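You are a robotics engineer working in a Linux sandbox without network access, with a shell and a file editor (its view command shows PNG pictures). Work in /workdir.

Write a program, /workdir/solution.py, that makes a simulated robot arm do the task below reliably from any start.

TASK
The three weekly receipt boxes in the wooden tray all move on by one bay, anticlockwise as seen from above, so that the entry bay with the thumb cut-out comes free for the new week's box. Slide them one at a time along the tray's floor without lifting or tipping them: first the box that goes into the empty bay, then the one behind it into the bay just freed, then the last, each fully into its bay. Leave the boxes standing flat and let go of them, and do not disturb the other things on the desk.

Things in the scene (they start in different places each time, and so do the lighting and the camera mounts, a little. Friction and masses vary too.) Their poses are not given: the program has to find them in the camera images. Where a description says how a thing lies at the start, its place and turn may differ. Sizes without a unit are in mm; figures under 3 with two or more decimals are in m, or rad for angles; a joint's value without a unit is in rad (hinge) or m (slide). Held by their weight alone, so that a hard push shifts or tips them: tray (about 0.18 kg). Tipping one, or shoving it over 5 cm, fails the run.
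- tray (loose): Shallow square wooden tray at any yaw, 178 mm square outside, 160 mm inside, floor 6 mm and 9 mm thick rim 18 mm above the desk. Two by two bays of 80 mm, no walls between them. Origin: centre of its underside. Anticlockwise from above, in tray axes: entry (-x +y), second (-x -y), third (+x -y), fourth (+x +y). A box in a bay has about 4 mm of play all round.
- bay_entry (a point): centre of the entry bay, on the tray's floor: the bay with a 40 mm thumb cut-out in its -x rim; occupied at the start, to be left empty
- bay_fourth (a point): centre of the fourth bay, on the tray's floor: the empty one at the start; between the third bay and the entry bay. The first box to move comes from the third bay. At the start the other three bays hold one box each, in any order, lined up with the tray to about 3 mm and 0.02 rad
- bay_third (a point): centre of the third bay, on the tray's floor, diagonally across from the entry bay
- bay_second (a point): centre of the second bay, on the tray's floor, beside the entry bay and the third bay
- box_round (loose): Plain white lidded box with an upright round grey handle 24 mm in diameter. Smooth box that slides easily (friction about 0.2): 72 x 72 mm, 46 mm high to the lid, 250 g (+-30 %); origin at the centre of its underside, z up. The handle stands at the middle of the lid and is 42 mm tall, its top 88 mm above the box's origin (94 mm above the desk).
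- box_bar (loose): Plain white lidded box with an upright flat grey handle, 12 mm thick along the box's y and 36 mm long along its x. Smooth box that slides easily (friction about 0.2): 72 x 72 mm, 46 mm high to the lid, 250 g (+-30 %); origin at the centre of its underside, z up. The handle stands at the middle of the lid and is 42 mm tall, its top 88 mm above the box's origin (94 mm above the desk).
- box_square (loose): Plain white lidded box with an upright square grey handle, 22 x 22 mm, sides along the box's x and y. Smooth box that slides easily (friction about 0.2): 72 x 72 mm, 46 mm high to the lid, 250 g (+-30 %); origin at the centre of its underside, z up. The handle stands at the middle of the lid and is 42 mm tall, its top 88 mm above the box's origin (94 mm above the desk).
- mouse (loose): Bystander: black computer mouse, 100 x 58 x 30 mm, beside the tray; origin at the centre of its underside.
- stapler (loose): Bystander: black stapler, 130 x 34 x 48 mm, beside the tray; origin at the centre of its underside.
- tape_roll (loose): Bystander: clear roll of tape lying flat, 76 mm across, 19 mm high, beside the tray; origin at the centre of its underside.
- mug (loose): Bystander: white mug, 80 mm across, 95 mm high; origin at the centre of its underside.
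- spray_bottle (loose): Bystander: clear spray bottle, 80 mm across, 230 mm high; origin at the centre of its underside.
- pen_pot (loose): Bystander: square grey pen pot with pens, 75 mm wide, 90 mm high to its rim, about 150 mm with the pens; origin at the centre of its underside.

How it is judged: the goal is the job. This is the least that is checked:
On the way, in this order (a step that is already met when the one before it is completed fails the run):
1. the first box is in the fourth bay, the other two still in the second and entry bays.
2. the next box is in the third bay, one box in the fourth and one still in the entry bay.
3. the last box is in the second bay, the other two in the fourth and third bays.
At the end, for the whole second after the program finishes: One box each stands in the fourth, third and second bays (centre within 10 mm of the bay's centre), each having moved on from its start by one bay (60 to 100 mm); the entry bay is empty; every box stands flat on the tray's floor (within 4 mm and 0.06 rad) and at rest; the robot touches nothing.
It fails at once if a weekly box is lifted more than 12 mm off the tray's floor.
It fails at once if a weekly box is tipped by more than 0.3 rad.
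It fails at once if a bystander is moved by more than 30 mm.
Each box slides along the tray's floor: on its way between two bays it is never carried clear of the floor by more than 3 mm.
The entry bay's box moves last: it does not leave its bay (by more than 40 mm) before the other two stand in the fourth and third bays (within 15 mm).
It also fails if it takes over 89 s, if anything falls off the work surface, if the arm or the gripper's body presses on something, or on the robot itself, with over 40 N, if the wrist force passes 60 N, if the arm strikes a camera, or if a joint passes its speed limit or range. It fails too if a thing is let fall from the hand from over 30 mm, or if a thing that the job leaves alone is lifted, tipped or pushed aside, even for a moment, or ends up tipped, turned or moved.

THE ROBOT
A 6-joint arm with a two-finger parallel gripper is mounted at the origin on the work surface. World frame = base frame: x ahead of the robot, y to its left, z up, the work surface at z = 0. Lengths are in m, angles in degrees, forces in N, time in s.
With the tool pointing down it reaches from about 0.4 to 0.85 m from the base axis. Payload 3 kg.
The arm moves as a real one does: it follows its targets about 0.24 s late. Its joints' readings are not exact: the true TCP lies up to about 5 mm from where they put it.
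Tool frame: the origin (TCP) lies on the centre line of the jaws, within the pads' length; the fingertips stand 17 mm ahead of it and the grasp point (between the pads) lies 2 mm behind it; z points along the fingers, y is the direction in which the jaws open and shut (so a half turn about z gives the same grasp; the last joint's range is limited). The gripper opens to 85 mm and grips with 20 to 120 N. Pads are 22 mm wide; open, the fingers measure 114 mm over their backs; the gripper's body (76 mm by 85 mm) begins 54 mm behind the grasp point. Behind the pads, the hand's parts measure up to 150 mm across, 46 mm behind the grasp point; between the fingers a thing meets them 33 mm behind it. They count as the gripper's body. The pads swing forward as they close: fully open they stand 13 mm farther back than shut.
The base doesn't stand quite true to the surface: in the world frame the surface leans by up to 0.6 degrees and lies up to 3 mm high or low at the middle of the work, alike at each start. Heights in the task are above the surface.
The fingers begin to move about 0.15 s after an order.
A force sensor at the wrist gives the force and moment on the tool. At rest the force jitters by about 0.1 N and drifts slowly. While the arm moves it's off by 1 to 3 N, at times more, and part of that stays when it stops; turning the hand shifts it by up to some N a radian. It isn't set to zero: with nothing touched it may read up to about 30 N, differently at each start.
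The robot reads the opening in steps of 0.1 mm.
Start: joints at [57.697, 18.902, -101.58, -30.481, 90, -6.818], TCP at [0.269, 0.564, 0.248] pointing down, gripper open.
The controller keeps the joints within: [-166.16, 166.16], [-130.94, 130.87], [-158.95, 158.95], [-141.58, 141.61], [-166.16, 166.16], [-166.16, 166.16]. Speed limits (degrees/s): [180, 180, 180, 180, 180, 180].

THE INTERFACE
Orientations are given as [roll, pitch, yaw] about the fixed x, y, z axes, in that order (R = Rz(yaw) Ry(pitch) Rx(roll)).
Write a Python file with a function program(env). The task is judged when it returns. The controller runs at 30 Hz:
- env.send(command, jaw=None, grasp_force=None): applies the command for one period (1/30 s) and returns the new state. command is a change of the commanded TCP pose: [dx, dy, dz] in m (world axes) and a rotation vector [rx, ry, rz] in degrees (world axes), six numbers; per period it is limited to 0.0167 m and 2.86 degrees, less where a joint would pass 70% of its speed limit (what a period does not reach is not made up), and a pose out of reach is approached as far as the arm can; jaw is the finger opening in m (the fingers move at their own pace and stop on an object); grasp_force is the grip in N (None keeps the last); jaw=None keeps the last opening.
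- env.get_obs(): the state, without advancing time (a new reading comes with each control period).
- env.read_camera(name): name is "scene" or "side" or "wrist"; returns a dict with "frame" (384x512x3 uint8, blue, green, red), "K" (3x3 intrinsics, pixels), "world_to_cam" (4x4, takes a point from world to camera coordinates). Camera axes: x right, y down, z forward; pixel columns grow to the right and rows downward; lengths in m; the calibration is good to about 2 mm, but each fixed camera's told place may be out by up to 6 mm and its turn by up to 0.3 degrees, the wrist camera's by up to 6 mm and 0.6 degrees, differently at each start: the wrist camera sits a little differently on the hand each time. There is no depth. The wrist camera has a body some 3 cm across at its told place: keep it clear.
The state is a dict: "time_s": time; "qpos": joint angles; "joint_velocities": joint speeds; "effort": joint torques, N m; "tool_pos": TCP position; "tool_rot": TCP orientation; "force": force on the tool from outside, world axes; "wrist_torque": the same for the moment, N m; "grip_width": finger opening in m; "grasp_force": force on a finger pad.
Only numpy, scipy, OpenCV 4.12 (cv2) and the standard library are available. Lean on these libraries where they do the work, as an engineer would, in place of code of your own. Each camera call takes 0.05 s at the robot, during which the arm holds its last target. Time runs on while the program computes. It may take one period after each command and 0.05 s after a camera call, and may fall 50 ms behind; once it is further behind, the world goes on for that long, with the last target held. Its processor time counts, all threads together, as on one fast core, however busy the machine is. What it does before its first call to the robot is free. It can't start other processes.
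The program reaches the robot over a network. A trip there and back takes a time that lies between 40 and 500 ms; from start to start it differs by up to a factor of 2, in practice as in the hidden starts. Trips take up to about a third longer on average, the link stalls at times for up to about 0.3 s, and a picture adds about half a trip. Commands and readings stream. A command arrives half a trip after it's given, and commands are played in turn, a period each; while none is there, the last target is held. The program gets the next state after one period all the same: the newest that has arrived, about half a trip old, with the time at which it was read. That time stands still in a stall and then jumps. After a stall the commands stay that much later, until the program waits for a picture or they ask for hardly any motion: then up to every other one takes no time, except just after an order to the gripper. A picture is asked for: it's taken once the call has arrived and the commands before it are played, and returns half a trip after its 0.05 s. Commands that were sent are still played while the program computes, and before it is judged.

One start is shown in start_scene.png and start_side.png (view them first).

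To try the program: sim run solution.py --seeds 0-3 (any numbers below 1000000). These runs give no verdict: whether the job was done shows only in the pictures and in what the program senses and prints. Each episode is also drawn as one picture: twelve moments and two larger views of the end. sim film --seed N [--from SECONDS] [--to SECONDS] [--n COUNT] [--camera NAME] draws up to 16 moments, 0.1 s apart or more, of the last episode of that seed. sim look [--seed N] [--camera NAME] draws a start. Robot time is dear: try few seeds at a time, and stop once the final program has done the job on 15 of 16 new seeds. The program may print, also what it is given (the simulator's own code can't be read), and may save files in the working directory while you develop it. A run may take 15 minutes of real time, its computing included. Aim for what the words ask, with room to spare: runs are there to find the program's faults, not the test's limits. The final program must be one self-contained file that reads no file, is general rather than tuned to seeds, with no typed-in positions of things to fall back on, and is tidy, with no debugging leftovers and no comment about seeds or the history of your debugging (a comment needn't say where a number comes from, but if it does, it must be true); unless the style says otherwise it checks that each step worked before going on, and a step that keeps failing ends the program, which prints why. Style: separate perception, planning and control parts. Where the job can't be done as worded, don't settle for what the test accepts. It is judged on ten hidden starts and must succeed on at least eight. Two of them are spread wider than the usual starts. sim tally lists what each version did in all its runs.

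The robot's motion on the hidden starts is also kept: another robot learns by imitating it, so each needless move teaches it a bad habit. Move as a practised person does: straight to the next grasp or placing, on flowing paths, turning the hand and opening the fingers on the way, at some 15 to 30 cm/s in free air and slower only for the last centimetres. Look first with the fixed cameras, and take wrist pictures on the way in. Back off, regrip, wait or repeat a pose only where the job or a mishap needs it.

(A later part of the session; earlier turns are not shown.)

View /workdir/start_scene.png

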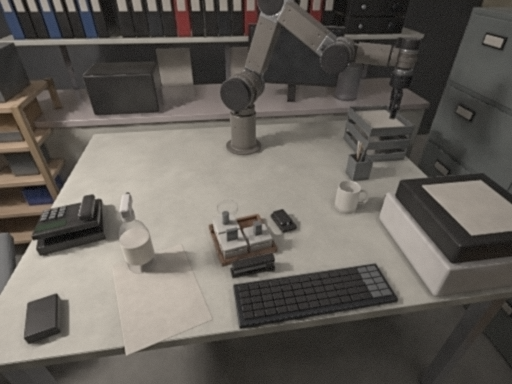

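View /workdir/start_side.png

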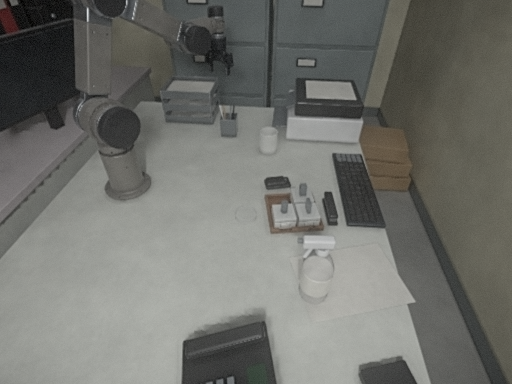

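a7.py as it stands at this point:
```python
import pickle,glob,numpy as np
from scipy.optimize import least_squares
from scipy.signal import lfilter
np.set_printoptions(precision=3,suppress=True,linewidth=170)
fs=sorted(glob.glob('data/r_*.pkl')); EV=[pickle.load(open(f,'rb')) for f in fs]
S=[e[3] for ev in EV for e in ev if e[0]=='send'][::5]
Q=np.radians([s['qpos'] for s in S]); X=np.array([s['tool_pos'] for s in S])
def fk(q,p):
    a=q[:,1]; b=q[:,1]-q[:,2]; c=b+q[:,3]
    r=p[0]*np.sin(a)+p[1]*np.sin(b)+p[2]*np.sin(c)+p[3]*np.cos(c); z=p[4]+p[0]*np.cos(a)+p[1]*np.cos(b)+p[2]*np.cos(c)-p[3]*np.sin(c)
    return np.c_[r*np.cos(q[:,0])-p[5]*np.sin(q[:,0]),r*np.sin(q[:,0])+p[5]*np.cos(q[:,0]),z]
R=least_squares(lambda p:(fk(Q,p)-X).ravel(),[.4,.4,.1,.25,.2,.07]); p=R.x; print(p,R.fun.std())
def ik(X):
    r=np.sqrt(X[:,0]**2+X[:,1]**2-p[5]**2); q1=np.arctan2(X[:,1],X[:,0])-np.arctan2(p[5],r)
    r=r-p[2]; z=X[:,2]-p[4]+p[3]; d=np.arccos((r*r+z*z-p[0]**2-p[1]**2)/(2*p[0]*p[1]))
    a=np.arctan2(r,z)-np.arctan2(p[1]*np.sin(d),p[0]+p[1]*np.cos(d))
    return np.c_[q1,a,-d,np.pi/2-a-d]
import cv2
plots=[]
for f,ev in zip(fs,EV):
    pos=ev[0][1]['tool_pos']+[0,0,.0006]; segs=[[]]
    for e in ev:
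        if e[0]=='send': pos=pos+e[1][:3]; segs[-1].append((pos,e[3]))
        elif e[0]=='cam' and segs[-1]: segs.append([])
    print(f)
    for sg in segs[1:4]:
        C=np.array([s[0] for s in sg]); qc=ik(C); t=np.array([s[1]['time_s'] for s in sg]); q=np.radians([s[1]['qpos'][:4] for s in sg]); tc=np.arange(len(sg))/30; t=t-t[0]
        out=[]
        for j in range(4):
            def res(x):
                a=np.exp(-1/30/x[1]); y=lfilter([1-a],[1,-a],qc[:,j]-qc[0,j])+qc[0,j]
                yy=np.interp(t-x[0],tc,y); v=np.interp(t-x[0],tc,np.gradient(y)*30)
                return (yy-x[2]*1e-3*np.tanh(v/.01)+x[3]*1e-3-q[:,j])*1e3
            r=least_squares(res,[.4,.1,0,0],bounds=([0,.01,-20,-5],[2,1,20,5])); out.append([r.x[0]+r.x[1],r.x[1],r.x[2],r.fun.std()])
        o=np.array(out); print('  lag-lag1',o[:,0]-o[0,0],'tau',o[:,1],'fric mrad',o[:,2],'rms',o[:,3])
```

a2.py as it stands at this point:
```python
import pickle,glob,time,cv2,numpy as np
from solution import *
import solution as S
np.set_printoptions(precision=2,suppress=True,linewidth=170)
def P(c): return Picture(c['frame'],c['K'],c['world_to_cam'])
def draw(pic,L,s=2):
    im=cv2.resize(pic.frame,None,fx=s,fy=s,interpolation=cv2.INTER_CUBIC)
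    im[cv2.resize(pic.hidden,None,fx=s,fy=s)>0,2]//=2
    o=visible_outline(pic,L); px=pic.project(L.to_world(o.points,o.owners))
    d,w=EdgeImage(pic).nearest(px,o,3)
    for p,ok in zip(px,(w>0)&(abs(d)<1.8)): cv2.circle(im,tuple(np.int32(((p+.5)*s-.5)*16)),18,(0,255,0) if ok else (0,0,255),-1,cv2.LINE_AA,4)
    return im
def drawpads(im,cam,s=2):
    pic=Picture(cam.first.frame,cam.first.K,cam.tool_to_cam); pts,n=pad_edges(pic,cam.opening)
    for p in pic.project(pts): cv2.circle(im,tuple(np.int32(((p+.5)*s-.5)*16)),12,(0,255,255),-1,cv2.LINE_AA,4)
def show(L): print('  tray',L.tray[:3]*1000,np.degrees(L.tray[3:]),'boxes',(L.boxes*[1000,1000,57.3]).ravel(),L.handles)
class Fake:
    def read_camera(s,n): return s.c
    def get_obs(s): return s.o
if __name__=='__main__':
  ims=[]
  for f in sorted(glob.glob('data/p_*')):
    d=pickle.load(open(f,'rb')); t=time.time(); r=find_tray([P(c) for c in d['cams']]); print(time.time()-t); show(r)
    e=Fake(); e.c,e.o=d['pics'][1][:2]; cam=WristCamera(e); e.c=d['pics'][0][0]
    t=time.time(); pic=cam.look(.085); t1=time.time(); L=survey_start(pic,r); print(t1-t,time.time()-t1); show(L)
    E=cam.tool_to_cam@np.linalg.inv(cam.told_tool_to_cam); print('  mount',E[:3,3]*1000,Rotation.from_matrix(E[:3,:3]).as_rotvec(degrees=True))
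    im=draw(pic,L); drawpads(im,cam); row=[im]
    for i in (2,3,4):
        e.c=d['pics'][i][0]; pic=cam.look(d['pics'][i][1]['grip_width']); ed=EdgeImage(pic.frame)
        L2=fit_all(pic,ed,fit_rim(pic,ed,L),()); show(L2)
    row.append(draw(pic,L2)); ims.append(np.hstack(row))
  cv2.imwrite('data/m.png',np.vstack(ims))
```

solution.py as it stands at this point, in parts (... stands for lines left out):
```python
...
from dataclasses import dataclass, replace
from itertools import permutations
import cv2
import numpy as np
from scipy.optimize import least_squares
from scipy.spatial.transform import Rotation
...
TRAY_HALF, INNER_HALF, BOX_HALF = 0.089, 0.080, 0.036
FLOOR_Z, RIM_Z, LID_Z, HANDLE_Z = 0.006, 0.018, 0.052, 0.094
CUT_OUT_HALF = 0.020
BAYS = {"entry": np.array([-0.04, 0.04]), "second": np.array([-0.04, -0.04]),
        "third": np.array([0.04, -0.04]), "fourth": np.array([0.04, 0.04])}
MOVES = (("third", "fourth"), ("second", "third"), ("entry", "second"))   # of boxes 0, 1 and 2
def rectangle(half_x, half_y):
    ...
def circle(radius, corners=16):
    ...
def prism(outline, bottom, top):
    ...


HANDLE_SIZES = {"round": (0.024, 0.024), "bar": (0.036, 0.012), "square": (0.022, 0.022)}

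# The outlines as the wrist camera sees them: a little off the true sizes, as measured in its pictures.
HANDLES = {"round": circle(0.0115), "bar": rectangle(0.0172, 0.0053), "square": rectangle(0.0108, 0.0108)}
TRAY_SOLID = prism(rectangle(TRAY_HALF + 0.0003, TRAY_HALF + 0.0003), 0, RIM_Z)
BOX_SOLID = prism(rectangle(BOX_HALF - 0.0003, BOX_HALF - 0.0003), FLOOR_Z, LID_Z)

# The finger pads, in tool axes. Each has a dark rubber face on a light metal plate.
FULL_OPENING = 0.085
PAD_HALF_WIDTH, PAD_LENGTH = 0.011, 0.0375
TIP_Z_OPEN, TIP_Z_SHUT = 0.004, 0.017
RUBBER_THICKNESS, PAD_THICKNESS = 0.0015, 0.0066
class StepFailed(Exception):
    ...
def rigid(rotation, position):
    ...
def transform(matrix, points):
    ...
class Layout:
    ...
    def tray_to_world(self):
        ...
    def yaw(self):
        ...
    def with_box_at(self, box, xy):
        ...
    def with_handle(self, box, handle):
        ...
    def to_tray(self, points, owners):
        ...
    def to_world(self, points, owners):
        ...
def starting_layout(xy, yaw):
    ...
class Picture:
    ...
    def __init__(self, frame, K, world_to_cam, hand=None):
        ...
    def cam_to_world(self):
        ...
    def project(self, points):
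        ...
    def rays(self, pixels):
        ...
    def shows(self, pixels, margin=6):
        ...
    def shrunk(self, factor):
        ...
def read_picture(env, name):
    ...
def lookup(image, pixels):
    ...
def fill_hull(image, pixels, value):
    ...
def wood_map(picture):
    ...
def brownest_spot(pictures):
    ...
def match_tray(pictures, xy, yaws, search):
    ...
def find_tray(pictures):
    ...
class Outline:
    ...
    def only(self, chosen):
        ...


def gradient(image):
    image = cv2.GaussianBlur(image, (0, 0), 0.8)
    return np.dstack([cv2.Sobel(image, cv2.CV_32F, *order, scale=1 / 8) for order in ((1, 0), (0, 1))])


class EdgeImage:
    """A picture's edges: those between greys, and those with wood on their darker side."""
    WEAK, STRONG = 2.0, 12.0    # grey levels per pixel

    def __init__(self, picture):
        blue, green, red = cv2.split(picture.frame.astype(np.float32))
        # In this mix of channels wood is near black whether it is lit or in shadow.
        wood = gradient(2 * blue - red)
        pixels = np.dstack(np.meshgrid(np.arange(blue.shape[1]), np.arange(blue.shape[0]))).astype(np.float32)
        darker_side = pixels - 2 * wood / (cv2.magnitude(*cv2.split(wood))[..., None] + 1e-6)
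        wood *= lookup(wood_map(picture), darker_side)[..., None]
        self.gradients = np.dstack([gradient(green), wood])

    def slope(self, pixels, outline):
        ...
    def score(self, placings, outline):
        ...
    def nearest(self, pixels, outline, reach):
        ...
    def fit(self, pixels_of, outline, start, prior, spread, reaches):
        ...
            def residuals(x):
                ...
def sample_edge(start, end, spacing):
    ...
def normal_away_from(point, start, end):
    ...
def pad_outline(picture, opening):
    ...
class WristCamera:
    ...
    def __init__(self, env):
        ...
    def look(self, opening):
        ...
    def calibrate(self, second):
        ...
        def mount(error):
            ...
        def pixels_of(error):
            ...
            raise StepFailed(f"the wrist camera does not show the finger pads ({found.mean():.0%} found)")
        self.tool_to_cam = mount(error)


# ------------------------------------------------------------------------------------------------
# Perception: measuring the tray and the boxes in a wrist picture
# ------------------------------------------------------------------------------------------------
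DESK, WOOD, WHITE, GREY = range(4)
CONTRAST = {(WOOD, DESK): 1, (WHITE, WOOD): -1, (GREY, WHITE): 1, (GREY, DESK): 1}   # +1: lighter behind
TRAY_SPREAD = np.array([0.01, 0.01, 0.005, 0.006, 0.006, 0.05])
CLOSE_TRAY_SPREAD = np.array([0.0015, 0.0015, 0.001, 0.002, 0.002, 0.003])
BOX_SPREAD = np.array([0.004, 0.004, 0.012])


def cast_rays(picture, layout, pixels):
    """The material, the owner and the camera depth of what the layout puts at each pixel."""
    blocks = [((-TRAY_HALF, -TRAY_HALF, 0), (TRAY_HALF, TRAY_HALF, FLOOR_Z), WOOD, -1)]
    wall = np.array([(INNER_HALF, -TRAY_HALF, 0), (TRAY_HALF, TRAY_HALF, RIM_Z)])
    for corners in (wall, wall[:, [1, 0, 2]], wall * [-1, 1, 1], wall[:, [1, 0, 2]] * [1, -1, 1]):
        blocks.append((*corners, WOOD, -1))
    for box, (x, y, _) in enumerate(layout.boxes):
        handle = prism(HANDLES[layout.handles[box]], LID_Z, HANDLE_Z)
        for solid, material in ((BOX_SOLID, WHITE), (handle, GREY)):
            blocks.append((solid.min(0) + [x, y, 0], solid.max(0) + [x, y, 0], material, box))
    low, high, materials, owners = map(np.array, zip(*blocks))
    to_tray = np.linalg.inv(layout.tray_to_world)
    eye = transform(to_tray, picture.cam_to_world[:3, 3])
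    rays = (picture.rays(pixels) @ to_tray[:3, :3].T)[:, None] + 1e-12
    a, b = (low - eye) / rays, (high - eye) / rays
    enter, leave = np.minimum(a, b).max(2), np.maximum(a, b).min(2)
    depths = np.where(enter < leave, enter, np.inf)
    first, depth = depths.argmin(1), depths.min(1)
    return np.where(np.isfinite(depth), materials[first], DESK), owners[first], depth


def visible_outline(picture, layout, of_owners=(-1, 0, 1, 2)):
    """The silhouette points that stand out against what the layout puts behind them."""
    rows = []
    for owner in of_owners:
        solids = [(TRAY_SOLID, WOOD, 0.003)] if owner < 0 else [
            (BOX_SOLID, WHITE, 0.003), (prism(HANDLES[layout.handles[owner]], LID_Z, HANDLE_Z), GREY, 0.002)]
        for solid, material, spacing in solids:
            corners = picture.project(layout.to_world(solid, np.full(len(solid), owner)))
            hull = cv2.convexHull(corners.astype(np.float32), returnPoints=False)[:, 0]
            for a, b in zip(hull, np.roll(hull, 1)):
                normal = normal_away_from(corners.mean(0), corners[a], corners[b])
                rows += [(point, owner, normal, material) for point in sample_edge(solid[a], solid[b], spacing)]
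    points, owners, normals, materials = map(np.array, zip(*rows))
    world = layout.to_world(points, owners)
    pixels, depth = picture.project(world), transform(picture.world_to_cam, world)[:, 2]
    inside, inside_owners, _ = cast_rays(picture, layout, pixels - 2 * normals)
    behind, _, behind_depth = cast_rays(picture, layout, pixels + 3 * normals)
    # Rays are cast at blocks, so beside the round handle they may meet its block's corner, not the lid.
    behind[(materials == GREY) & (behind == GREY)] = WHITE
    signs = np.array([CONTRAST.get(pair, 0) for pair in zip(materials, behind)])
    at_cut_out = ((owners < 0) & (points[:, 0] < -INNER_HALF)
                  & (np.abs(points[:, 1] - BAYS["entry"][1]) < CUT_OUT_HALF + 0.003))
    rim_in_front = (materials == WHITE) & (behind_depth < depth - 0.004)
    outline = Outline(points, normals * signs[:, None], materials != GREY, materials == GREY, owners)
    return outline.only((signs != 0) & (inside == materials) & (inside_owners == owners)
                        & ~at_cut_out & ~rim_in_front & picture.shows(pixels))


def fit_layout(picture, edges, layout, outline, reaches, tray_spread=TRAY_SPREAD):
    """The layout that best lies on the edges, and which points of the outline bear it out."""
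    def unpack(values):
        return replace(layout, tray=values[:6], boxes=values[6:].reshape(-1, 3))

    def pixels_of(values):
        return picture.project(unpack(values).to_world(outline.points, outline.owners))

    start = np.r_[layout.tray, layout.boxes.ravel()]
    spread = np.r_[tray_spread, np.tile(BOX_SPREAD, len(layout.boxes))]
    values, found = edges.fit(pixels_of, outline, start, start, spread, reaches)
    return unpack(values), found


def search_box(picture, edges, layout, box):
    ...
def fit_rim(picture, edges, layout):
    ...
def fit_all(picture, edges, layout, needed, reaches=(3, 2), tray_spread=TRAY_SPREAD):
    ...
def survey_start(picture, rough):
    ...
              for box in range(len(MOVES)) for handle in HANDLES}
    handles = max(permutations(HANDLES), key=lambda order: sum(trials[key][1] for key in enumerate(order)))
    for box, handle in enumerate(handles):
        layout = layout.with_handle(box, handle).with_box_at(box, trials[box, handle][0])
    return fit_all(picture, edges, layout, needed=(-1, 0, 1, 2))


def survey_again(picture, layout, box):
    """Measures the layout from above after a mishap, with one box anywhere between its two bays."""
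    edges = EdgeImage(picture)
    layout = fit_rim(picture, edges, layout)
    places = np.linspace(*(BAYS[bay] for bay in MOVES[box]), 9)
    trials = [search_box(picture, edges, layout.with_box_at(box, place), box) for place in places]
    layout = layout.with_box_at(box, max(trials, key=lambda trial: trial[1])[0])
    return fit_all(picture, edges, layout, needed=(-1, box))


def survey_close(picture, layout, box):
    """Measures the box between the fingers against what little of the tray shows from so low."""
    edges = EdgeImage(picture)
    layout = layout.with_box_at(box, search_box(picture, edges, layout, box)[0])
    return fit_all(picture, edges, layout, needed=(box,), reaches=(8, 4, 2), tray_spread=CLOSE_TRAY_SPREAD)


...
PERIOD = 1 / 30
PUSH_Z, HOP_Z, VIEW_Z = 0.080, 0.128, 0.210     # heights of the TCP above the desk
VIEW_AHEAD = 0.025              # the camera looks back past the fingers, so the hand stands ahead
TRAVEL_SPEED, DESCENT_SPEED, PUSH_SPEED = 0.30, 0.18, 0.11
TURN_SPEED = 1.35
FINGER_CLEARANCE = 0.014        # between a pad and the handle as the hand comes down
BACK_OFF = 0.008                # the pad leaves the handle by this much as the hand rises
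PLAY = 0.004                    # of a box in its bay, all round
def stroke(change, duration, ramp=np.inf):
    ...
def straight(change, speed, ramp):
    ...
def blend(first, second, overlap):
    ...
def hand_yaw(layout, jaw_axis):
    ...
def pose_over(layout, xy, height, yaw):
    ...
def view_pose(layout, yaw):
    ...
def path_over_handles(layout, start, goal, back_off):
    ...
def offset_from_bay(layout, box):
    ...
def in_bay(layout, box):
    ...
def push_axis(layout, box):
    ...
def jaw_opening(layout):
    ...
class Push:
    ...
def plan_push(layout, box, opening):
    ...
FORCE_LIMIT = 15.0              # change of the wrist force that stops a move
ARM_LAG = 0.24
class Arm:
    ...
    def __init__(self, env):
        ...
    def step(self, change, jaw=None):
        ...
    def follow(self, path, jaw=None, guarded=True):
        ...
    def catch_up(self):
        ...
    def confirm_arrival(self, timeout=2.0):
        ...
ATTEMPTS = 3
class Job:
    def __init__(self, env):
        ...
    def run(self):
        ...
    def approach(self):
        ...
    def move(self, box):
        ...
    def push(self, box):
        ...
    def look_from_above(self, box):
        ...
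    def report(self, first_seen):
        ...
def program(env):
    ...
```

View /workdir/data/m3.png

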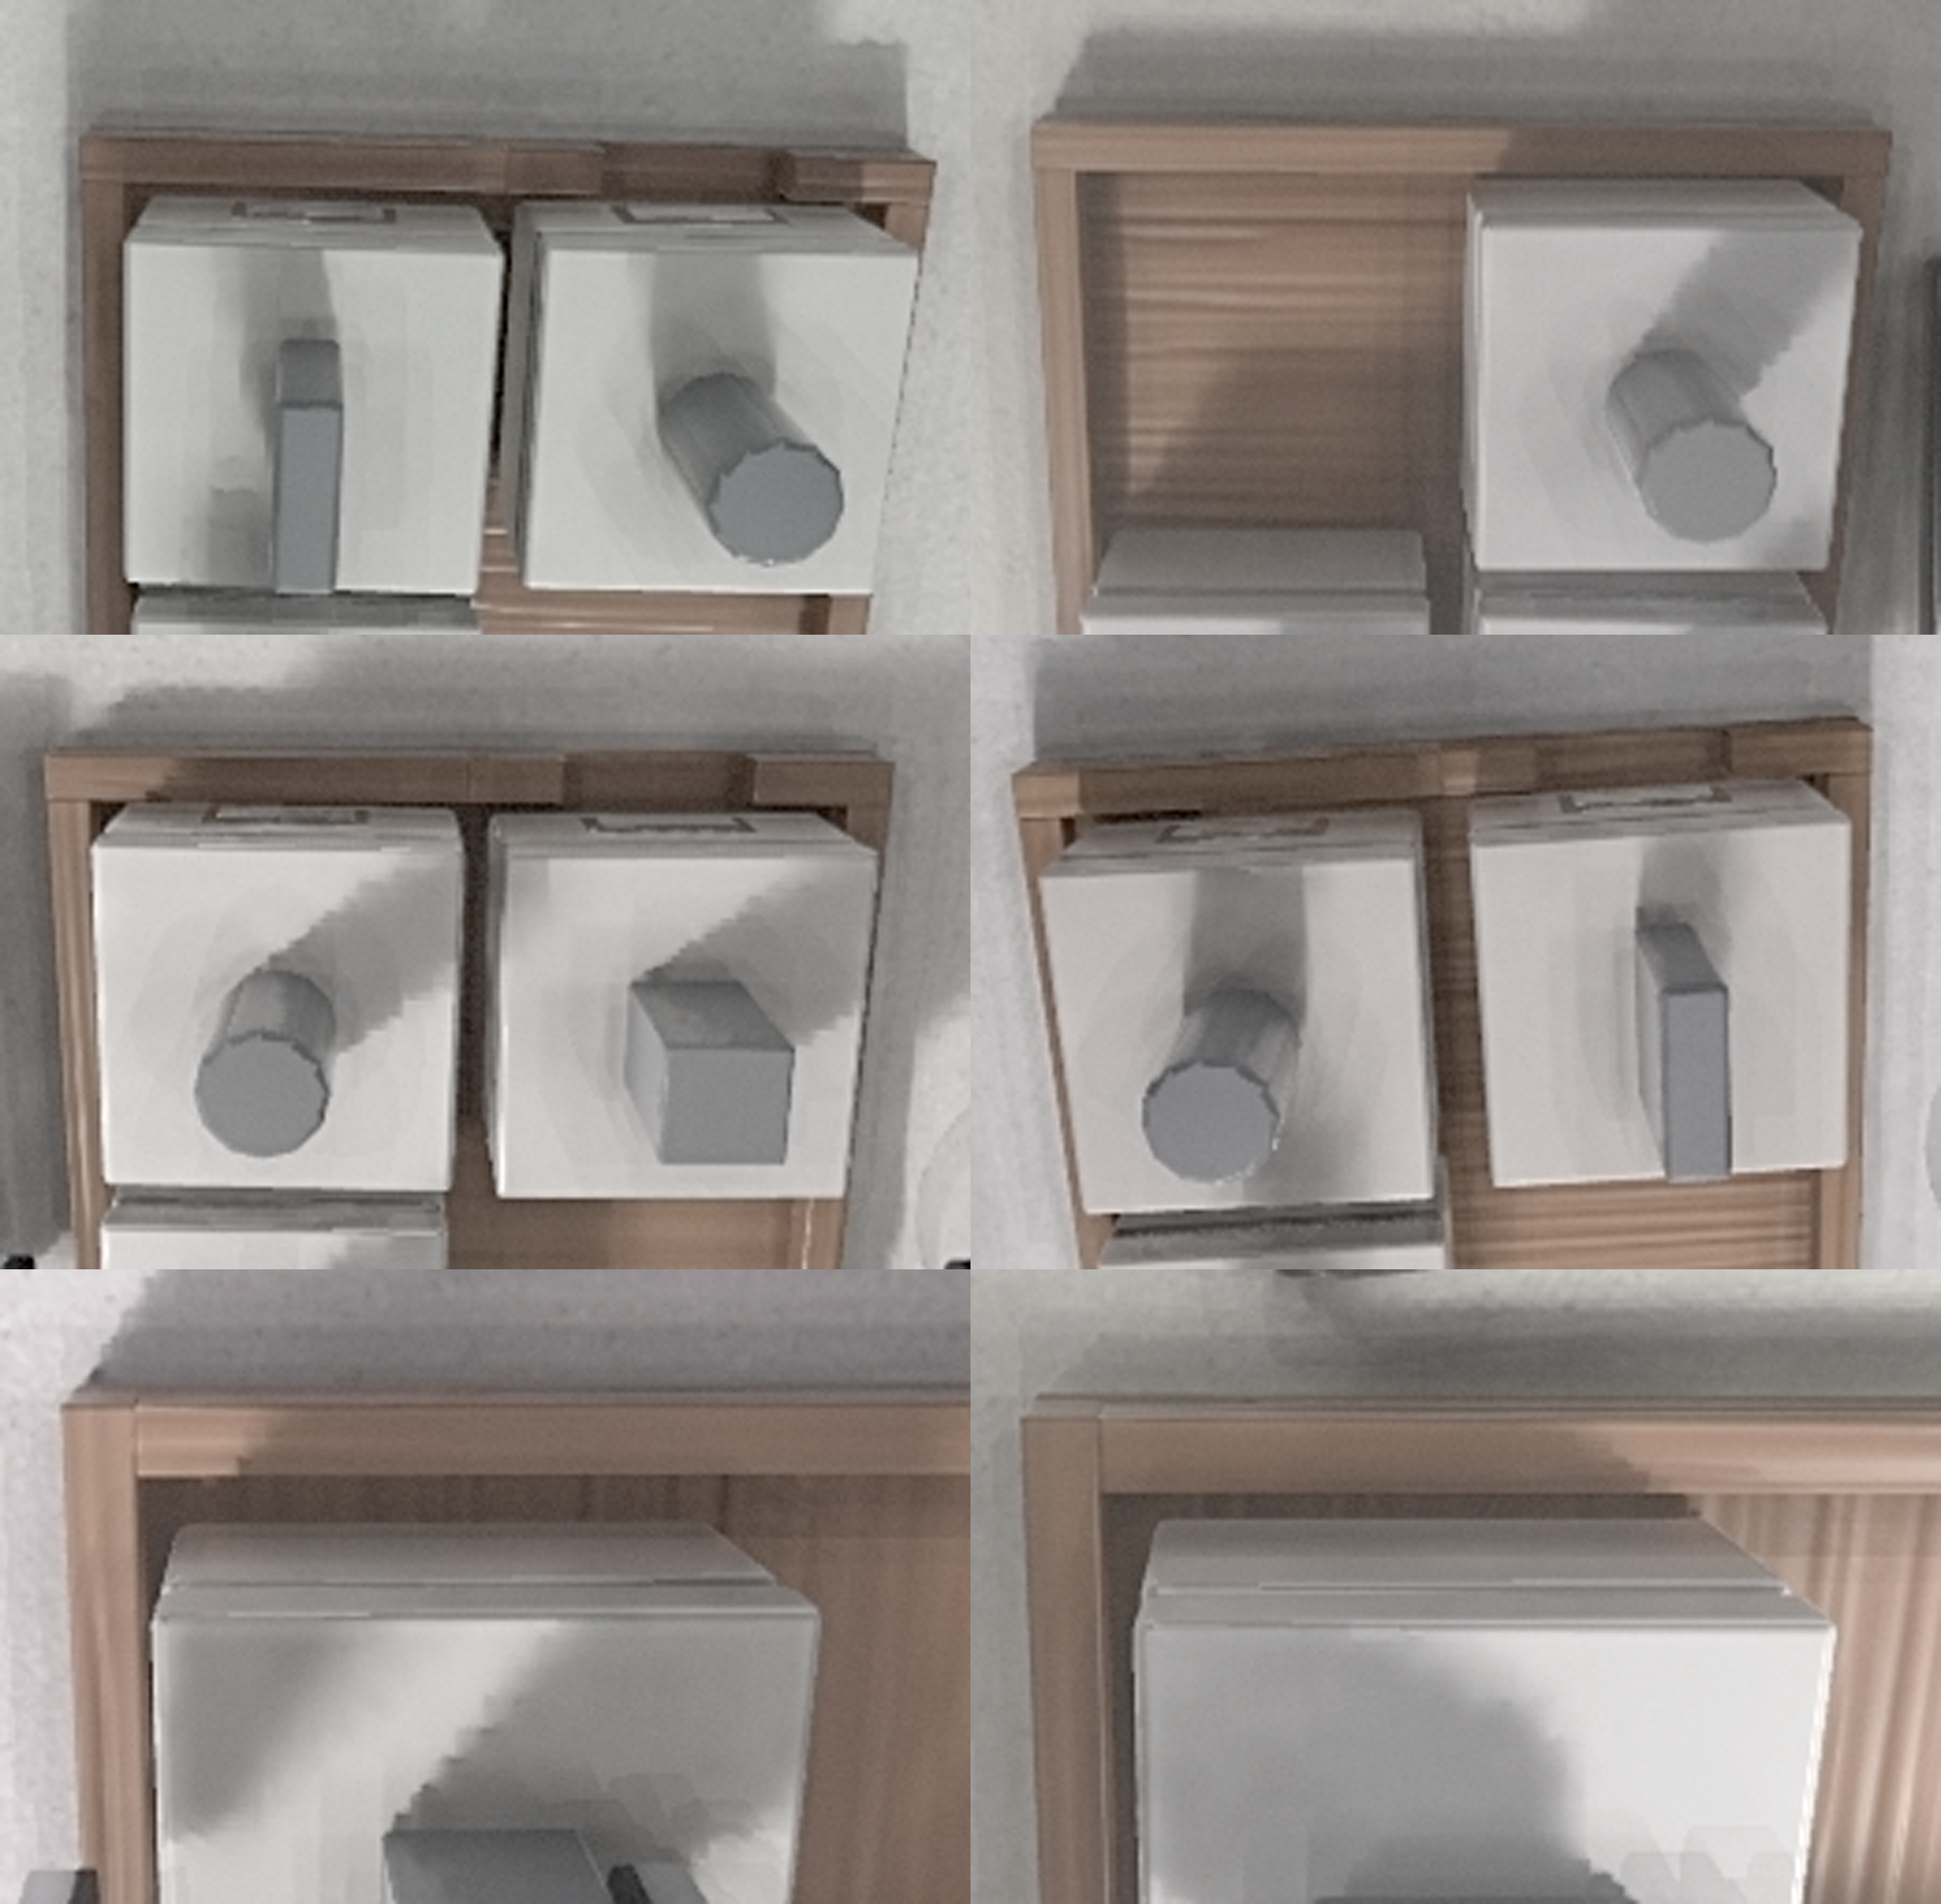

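```bash
cd /workdir; python - <<'E'
s=open('solution.py').read()
def rep(a,b):
    global s
    assert a in s,a
    s=s.replace(a,b)
a=s.index('def visible_outline'); b=s.index("def fit_layout")
s=s[:a]+'''def model_edges(picture, layout, owner):
    """The owner's edges that make dependable lines in a picture: start, end, normal and material.

    The normal points away from the face that the edge bounds."""
    def project(points):
        return picture.project(layout.to_world(points, np.full(len(points), owner)))

    def border(corners, material, order=range(4), sign=1):
        pixels = project(corners)
        return [(corners[a], corners[b], sign * normal_away_from(pixels.mean(0), pixels[a], pixels[b]), material)
                for a, b in zip(order, np.roll(order, 1))]

    def silhouette(solid, material):
        return border(solid, material, cv2.convexHull(project(solid).astype(np.float32), returnPoints=False)[:, 0])

    if owner < 0:
        return border(TRAY_SOLID[4:], WOOD) + border(RIM_INSIDE, RIM, sign=-1)
    walls = [edge for edge in silhouette(BOX_SOLID, WHITE) if min(edge[0][2], edge[1][2]) < LID_Z]
    handle = prism(HANDLES[layout.handles[owner]], LID_Z, HANDLE_Z)
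    return border(BOX_SOLID[4:], LID) + walls + silhouette(handle, GREY)


def visible_outline(picture, layout, of_owners=(-1, 0, 1, 2)):
    """The points on the things' edges that stand out against what the layout puts behind them."""
    rows = [(point, owner, normal, material) for owner in of_owners
            for start, end, normal, material in model_edges(picture, layout, owner)
            for point in sample_edge(start, end, 0.003)]
    points, owners, normals, materials = map(np.array, zip(*rows))
    world = layout.to_world(points, owners)
    pixels, depth = picture.project(world), transform(picture.world_to_cam, world)[:, 2]
    _, inside_owners, _ = cast_rays(picture, layout, pixels - 2 * normals)
    inside = cast_rays(picture, layout, pixels - 2 * normals)[0]
    behind, _, behind_depth = cast_rays(picture, layout, pixels + 2.5 * normals)
    # Rays are cast at blocks, so beside the round handle they may meet its block's corner, not the lid.
    behind[(materials == GREY) & (behind == GREY)] = WHITE
    signs = np.array([CONTRAST.get(pair, 0) for pair in zip(materials, behind)])
    at_cut_out = ((owners < 0) & (points[:, 0] < 0.001 - INNER_HALF)
                  & (np.abs(points[:, 1] - BAYS["entry"][1]) < CUT_OUT_HALF + 0.003))
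    covered = (inside_owners != owners) | ((inside == GREY) != (materials == GREY))
    covered |= (materials == WHITE) & (behind_depth < depth - 0.004)
    on_wood = (materials == WOOD) | ((behind == WOOD) & (materials != RIM))
    outline = Outline(points, normals * signs[:, None], on_wood, materials == GREY, owners)
    return outline.only((signs != 0) & ~covered & ~at_cut_out & picture.shows(pixels))


'''.replace('''    _, inside_owners, _ = cast_rays(picture, layout, pixels - 2 * normals)
    inside = cast_rays(picture, layout, pixels - 2 * normals)[0]
''','''    inside, inside_owners, _ = cast_rays(picture, layout, pixels - 2 * normals)
''')+s[b:]
rep('''DESK, WOOD, WHITE, GREY = range(4)
CONTRAST = {(WOOD, DESK): 1, (WHITE, WOOD): -1, (GREY, WHITE): 1, (GREY, DESK): 1}   # +1: lighter behind
''','''DESK, WOOD, WHITE, GREY, RIM, LID = range(6)    # the last two are the well-lit tops of wood and white
# For a face and what lies behind its edge: +1 where the face is the darker, -1 where it is the lighter.
CONTRAST = {(WOOD, DESK): 1, (RIM, WOOD): -1, (WHITE, WOOD): -1, (LID, WOOD): -1, (LID, WHITE): -1,
            (GREY, WHITE): 1, (GREY, DESK): 1}
''')
rep("BOX_SOLID = prism","RIM_INSIDE = prism(rectangle(INNER_HALF, INNER_HALF), FLOOR_Z, RIM_Z)[4:]\nBOX_SOLID = prism")
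rep("return np.where(np.isfinite(depth), materials[first], DESK), owners[first], depth","hit = np.isfinite(depth)\n    return np.where(hit, materials[first], DESK), np.where(hit, owners[first], -1), depth")
a=s.index("        # In this mix"); b=s.index("    def slope")
s=s[:a]+'''        # In the second mix of channels wood is dark even beside a grey surface that lies in shadow.
        self.gradients = np.dstack([gradient(green), gradient(blue + MIX * (blue - red))])

'''+s[b:]
rep("class EdgeImage:","MIX = 1.0\nclass EdgeImage:")
a=s.index("def survey_again"); b=s.index("def survey_close")
s=s[:a]+'''def survey_again(picture, layout, last_pushed):
    """Measures the layout from above once more. The box last pushed may be anywhere between its bays."""
    edges = EdgeImage(picture)
    layout = fit_rim(picture, edges, layout)
    for box, (source, target) in enumerate(MOVES[:last_pushed + 1]):
        places = np.linspace(BAYS[target], BAYS[source], 9 if box == last_pushed else 1)
        trials = [search_box(picture, edges, layout.with_box_at(box, place), box) for place in places]
        layout = layout.with_box_at(box, max(trials, key=lambda trial: trial[1])[0])
    return fit_all(picture, edges, layout, needed=(-1, 0, 1, 2))


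'''+s[b:]
open('solution.py','w').write(s)
E
cat > a8.py <<'E'
from a2 import *
import sys
def load(f):
    ev=pickle.load(open(f,'rb')); cams=[(i,e) for i,e in enumerate(ev) if e[0]=='cam']
    if '119522' in f and len(cams)>8: del cams[6]
    e=Fake(); e.c=cams[0][1][2]; e.o=ev[cams[0][0]+1][1]; cam=WristCamera(e); r=find_tray([P(c[1][2]) for c in cams[1:3]])
    op=[x[2] for x in ev if x[0]=='send' and x[2]][0]; pics=[]
    for k in range(3,8): e.c=cams[k][1][2]; pics.append(cam.look(op if 3<k<7 else .085))
    pos=ev[0][1]['tool_pos'].copy(); ends=[]
    for i,x in enumerate(ev):
        if x[0]=='send': pos=pos+x[1][:3]
        if i in [c[0] for c in cams[4:7]]: ends.append(pos)
    return r,pics,ends
def sup(pic,L):
    o=visible_outline(pic,L); px=pic.project(L.to_world(o.points,o.owners)); d,w=EdgeImage(pic).nearest(px,o,3); ok=(w>0)&(abs(d)<1.8)
    return [ok[o.owners==k].sum()/max(1,(o.owners==k).sum()) for k in (-1,0,1,2)]
D=[load(f) for f in sorted(glob.glob('data/r_*.pkl'))]
for mix in map(float,sys.argv[1:]):
    S.MIX=mix; print('MIX',mix); A=[]
    for r,pics,ends in D:
      try:
        L=L0=survey_start(pics[0],r); su=[min(sup(pics[0],L))]
        for b in range(3):
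            tc=((ends[b]-pics[b+1].hand)@L.tray_to_world[:3,:3])[:2]
            seen=survey_close(pics[b+1],L.with_box_at(b,BAYS[MOVES[b][1]]-tc),b); L=L.with_box_at(b,seen.boxes[b,:2]+tc); su.append(sup(pics[b+1],seen)[b+1])
        F=survey_again(pics[4],L,2); su.append(min(sup(pics[4],F))); d=(L.boxes-F.boxes)[:,:2].ravel()*1000; A.append(d)
        print(' start',(L0.boxes[:,:2]-[BAYS[m[0]] for m in MOVES]).ravel()*1000,'fin',np.ravel([offset_from_bay(F,b) for b in range(3)])*1000,'close-fin',d,'tray',(F.tray-L0.tray)[:2]*1000,np.array(su))
      except StepFailed as x: print(x)
    print(np.sqrt(np.mean(np.square(A))),np.abs(A).max())
E
sed -i 's/linewidth=170/linewidth=220/;s/precision=2/precision=1,floatmode="fixed",sign=" "/' a2.py; python a8.py 0 0.5 1
```

```text
MIX 0.0
 start [ 0.0  1.1  0.8 -0.2 -0.8  0.0] fin [ 0.3  1.7  2.7  2.0  1.1  1.3] close-fin [-0.0  0.2  0.2  0.9  0.1 -0.2] tray [-0.3  0.5] [ 0.9  0.9  0.7  0.9  0.9]
 start [ 0.6  1.1 -2.4 -0.2 -2.1  1.3] fin [ 0.9 -0.2 -0.1  1.7  2.2 -0.3] close-fin [-0.4  0.2 -0.3 -0.2 -0.2  0.0] tray [-0.8  1.1] [ 0.9  0.8  0.9  0.9  0.8]
 start [ 1.4 -0.1  1.3  0.4 -0.1  1.4] fin [-0.6  1.2  2.2  4.3 -3.0  1.4] close-fin [-0.4 -0.2 -0.2  0.1  0.3 -0.2] tray [-0.2  0.4] [ 0.9  0.9  0.9  0.8  0.9]
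 start [ 2.0  0.1  0.1 -1.7 -1.6  1.1] fin [-1.6  0.0  2.6  1.0  2.5 -0.2] close-fin [-0.7  0.1  0.3  0.4  0.7 -0.3] tray [-1.9  2.5] [ 0.7  0.6  0.9  0.9  0.7]
 start [ 0.1 -0.1  0.3 -1.3 -0.7  1.2] fin [-2.5  0.6  1.0 -0.0  1.9  0.4] close-fin [-0.6  0.0 -0.5  0.4 -0.1 -0.0] tray [-0.1  0.1] [ 0.9  0.9  0.8  0.9  0.9]
 start [ 1.1 -0.2 -2.1 -0.2 -1.7 -0.6] fin [ 0.3  0.0 -1.6  2.8  1.3 -0.4] close-fin [-1.1 -0.3 -0.1 -0.2  0.6  0.3] tray [-1.0  1.1] [ 0.8  0.9  0.9  0.9  0.8]
 start [ 1.3  0.7 -0.5  0.5 -0.1  0.7] fin [ 0.1  1.2  1.3  2.0 -0.3  1.1] close-fin [-0.3  0.5 -0.0  0.7  0.4 -0.2] tray [-0.3  0.6] [ 0.8  0.8  0.8  0.8  0.8]
 start [-0.6 -0.9 -1.5  1.1 -0.1  1.1] fin [-2.0  0.1  1.3  2.1  1.2  0.2] close-fin [ 0.4  0.6 -0.2 -0.7  0.4 -0.9] tray [-0.2  0.5] [ 0.8  0.8  0.9  0.8  0.8]
0.41968787815010866 1.1152282168353234
MIX 0.5
 start [ 0.0  1.1  0.8 -0.2 -0.9  0.0] fin [ 0.3  1.7  2.8  2.0  0.9  1.3] close-fin [-0.1  0.2  0.1  0.8  0.3 -0.1] tray [-0.3  0.5] [ 0.9  0.9  0.7  0.9  0.9]
 start [ 0.7  1.2 -2.3 -0.2 -2.0  1.3] fin [ 0.9 -0.2 -0.1  1.7  2.2 -0.2] close-fin [-0.5  0.2 -0.3 -0.2 -0.1  0.0] tray [-0.9  1.1] [ 0.9  0.8  0.9  0.9  0.8]
 start [ 1.4 -0.1  1.3  0.4 -0.1  1.4] fin [-0.6  1.2  2.2  4.3 -3.0  1.4] close-fin [-0.3 -0.2 -0.2  0.2  0.3 -0.2] tray [-0.2  0.4] [ 0.9  0.9  0.9  0.8  0.9]
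 start [ 1.7  0.1 -0.2 -1.3 -2.0  1.3] fin [-1.5  0.1  2.6  1.1  2.5 -0.1] close-fin [-0.7 -0.0  0.2  0.1  0.6 -0.3] tray [-2.3  2.9] [ 0.8  0.6  0.9  0.9  0.7]
 start [ 0.1 -0.1  0.3 -1.3 -0.7  1.2] fin [-2.2  0.6  1.3 -0.1  2.2  0.4] close-fin [-0.9  0.0 -0.8  0.4 -0.4  0.0] tray [ 0.2  0.0] [ 0.9  0.9  0.8  0.9  0.9]
 start [ 1.1 -0.2 -2.1 -0.1 -1.7 -0.6] fin [ 0.3 -0.1 -1.6  2.7  1.3 -0.5] close-fin [-1.1 -0.2 -0.1 -0.1  0.6  0.3] tray [-1.0  1.1] [ 0.8  0.9  0.9  0.9  0.9]
 start [ 1.4  0.8 -0.5  0.5 -0.0  0.9] fin [ 0.1  1.2  1.3  2.0 -0.2  1.1] close-fin [-0.3  0.5 -0.1  0.6  0.4 -0.2] tray [-0.3  0.6] [ 0.8  0.8  0.8  0.8  0.8]
 start [-0.6 -0.9 -1.5  1.0 -0.1  1.1] fin [-2.0  0.1  1.3  2.1  1.1  0.2] close-fin [ 0.4  0.6 -0.1 -0.7  0.5 -0.9] tray [-0.2  0.5] [ 0.8  0.8  0.9  0.8  0.9]
0.4359726935530249 1.1238166756723442
MIX 1.0
 start [ 0.0  1.1  0.8 -0.2 -0.9 -0.0] fin [ 0.3  1.6  2.8  2.0  0.9  1.2] close-fin [-0.1  0.2  0.1  0.9  0.3 -0.1] tray [-0.3  0.5] [ 0.9  0.9  0.7  0.9  0.9]
 start [ 0.8  1.2 -2.3 -0.2 -2.0  1.3] fin [ 0.9 -0.2 -0.1  1.7  2.2 -0.2] close-fin [-0.5  0.3 -0.2 -0.2 -0.0  0.0] tray [-0.9  1.1] [ 0.9  0.8  0.9  0.9  0.8]
 start [ 1.4 -0.1  1.4  0.4 -0.1  1.4] fin [-0.6  1.1  2.2  4.2 -3.0  1.4] close-fin [-0.3 -0.2 -0.2  0.2  0.3 -0.2] tray [-0.2  0.3] [ 0.9  0.9  0.9  0.8  0.9]
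 start [ 1.7  0.1 -0.2 -1.3 -2.1  1.3] fin [-1.5  0.1  2.6  1.1  2.5 -0.0] close-fin [-0.7 -0.0  0.1  0.1  0.5 -0.3] tray [-2.3  2.9] [ 0.8  0.6  0.9  0.9  0.7]
 start [ 0.1 -0.1  0.3 -1.4 -0.7  1.2] fin [-2.1  0.6  1.3 -0.1  2.2  0.3] close-fin [-1.0  0.0 -0.8  0.5 -0.4  0.0] tray [ 0.2  0.0] [ 0.9  0.9  0.8  0.9  0.9]
 start [ 1.1 -0.1 -2.1 -0.1 -1.7 -0.6] fin [ 0.3 -0.1 -1.5  2.6  1.3 -0.5] close-fin [-1.1 -0.2 -0.1  0.1  0.5  0.3] tray [-1.0  1.1] [ 0.8  0.9  0.9  0.9  0.8]
 start [ 1.4  0.8 -0.5  0.5 -0.0  0.9] fin [ 0.1  1.2  1.3  1.9 -0.3  1.0] close-fin [-0.3  0.5 -0.0  0.7  0.5 -0.1] tray [-0.3  0.6] [ 0.8  0.8  0.8  0.9  0.8]
 start [-0.5 -1.0 -1.4  0.8 -0.1  0.9] fin [-2.0  0.1  1.2  2.0  1.1  0.1] close-fin [ 0.4  0.6 -0.1 -0.7  0.5 -0.9] tray [-0.3  0.4] [ 0.9  0.8  0.9  0.8  0.9]
0.4398480880268983 1.1145913010178337
```

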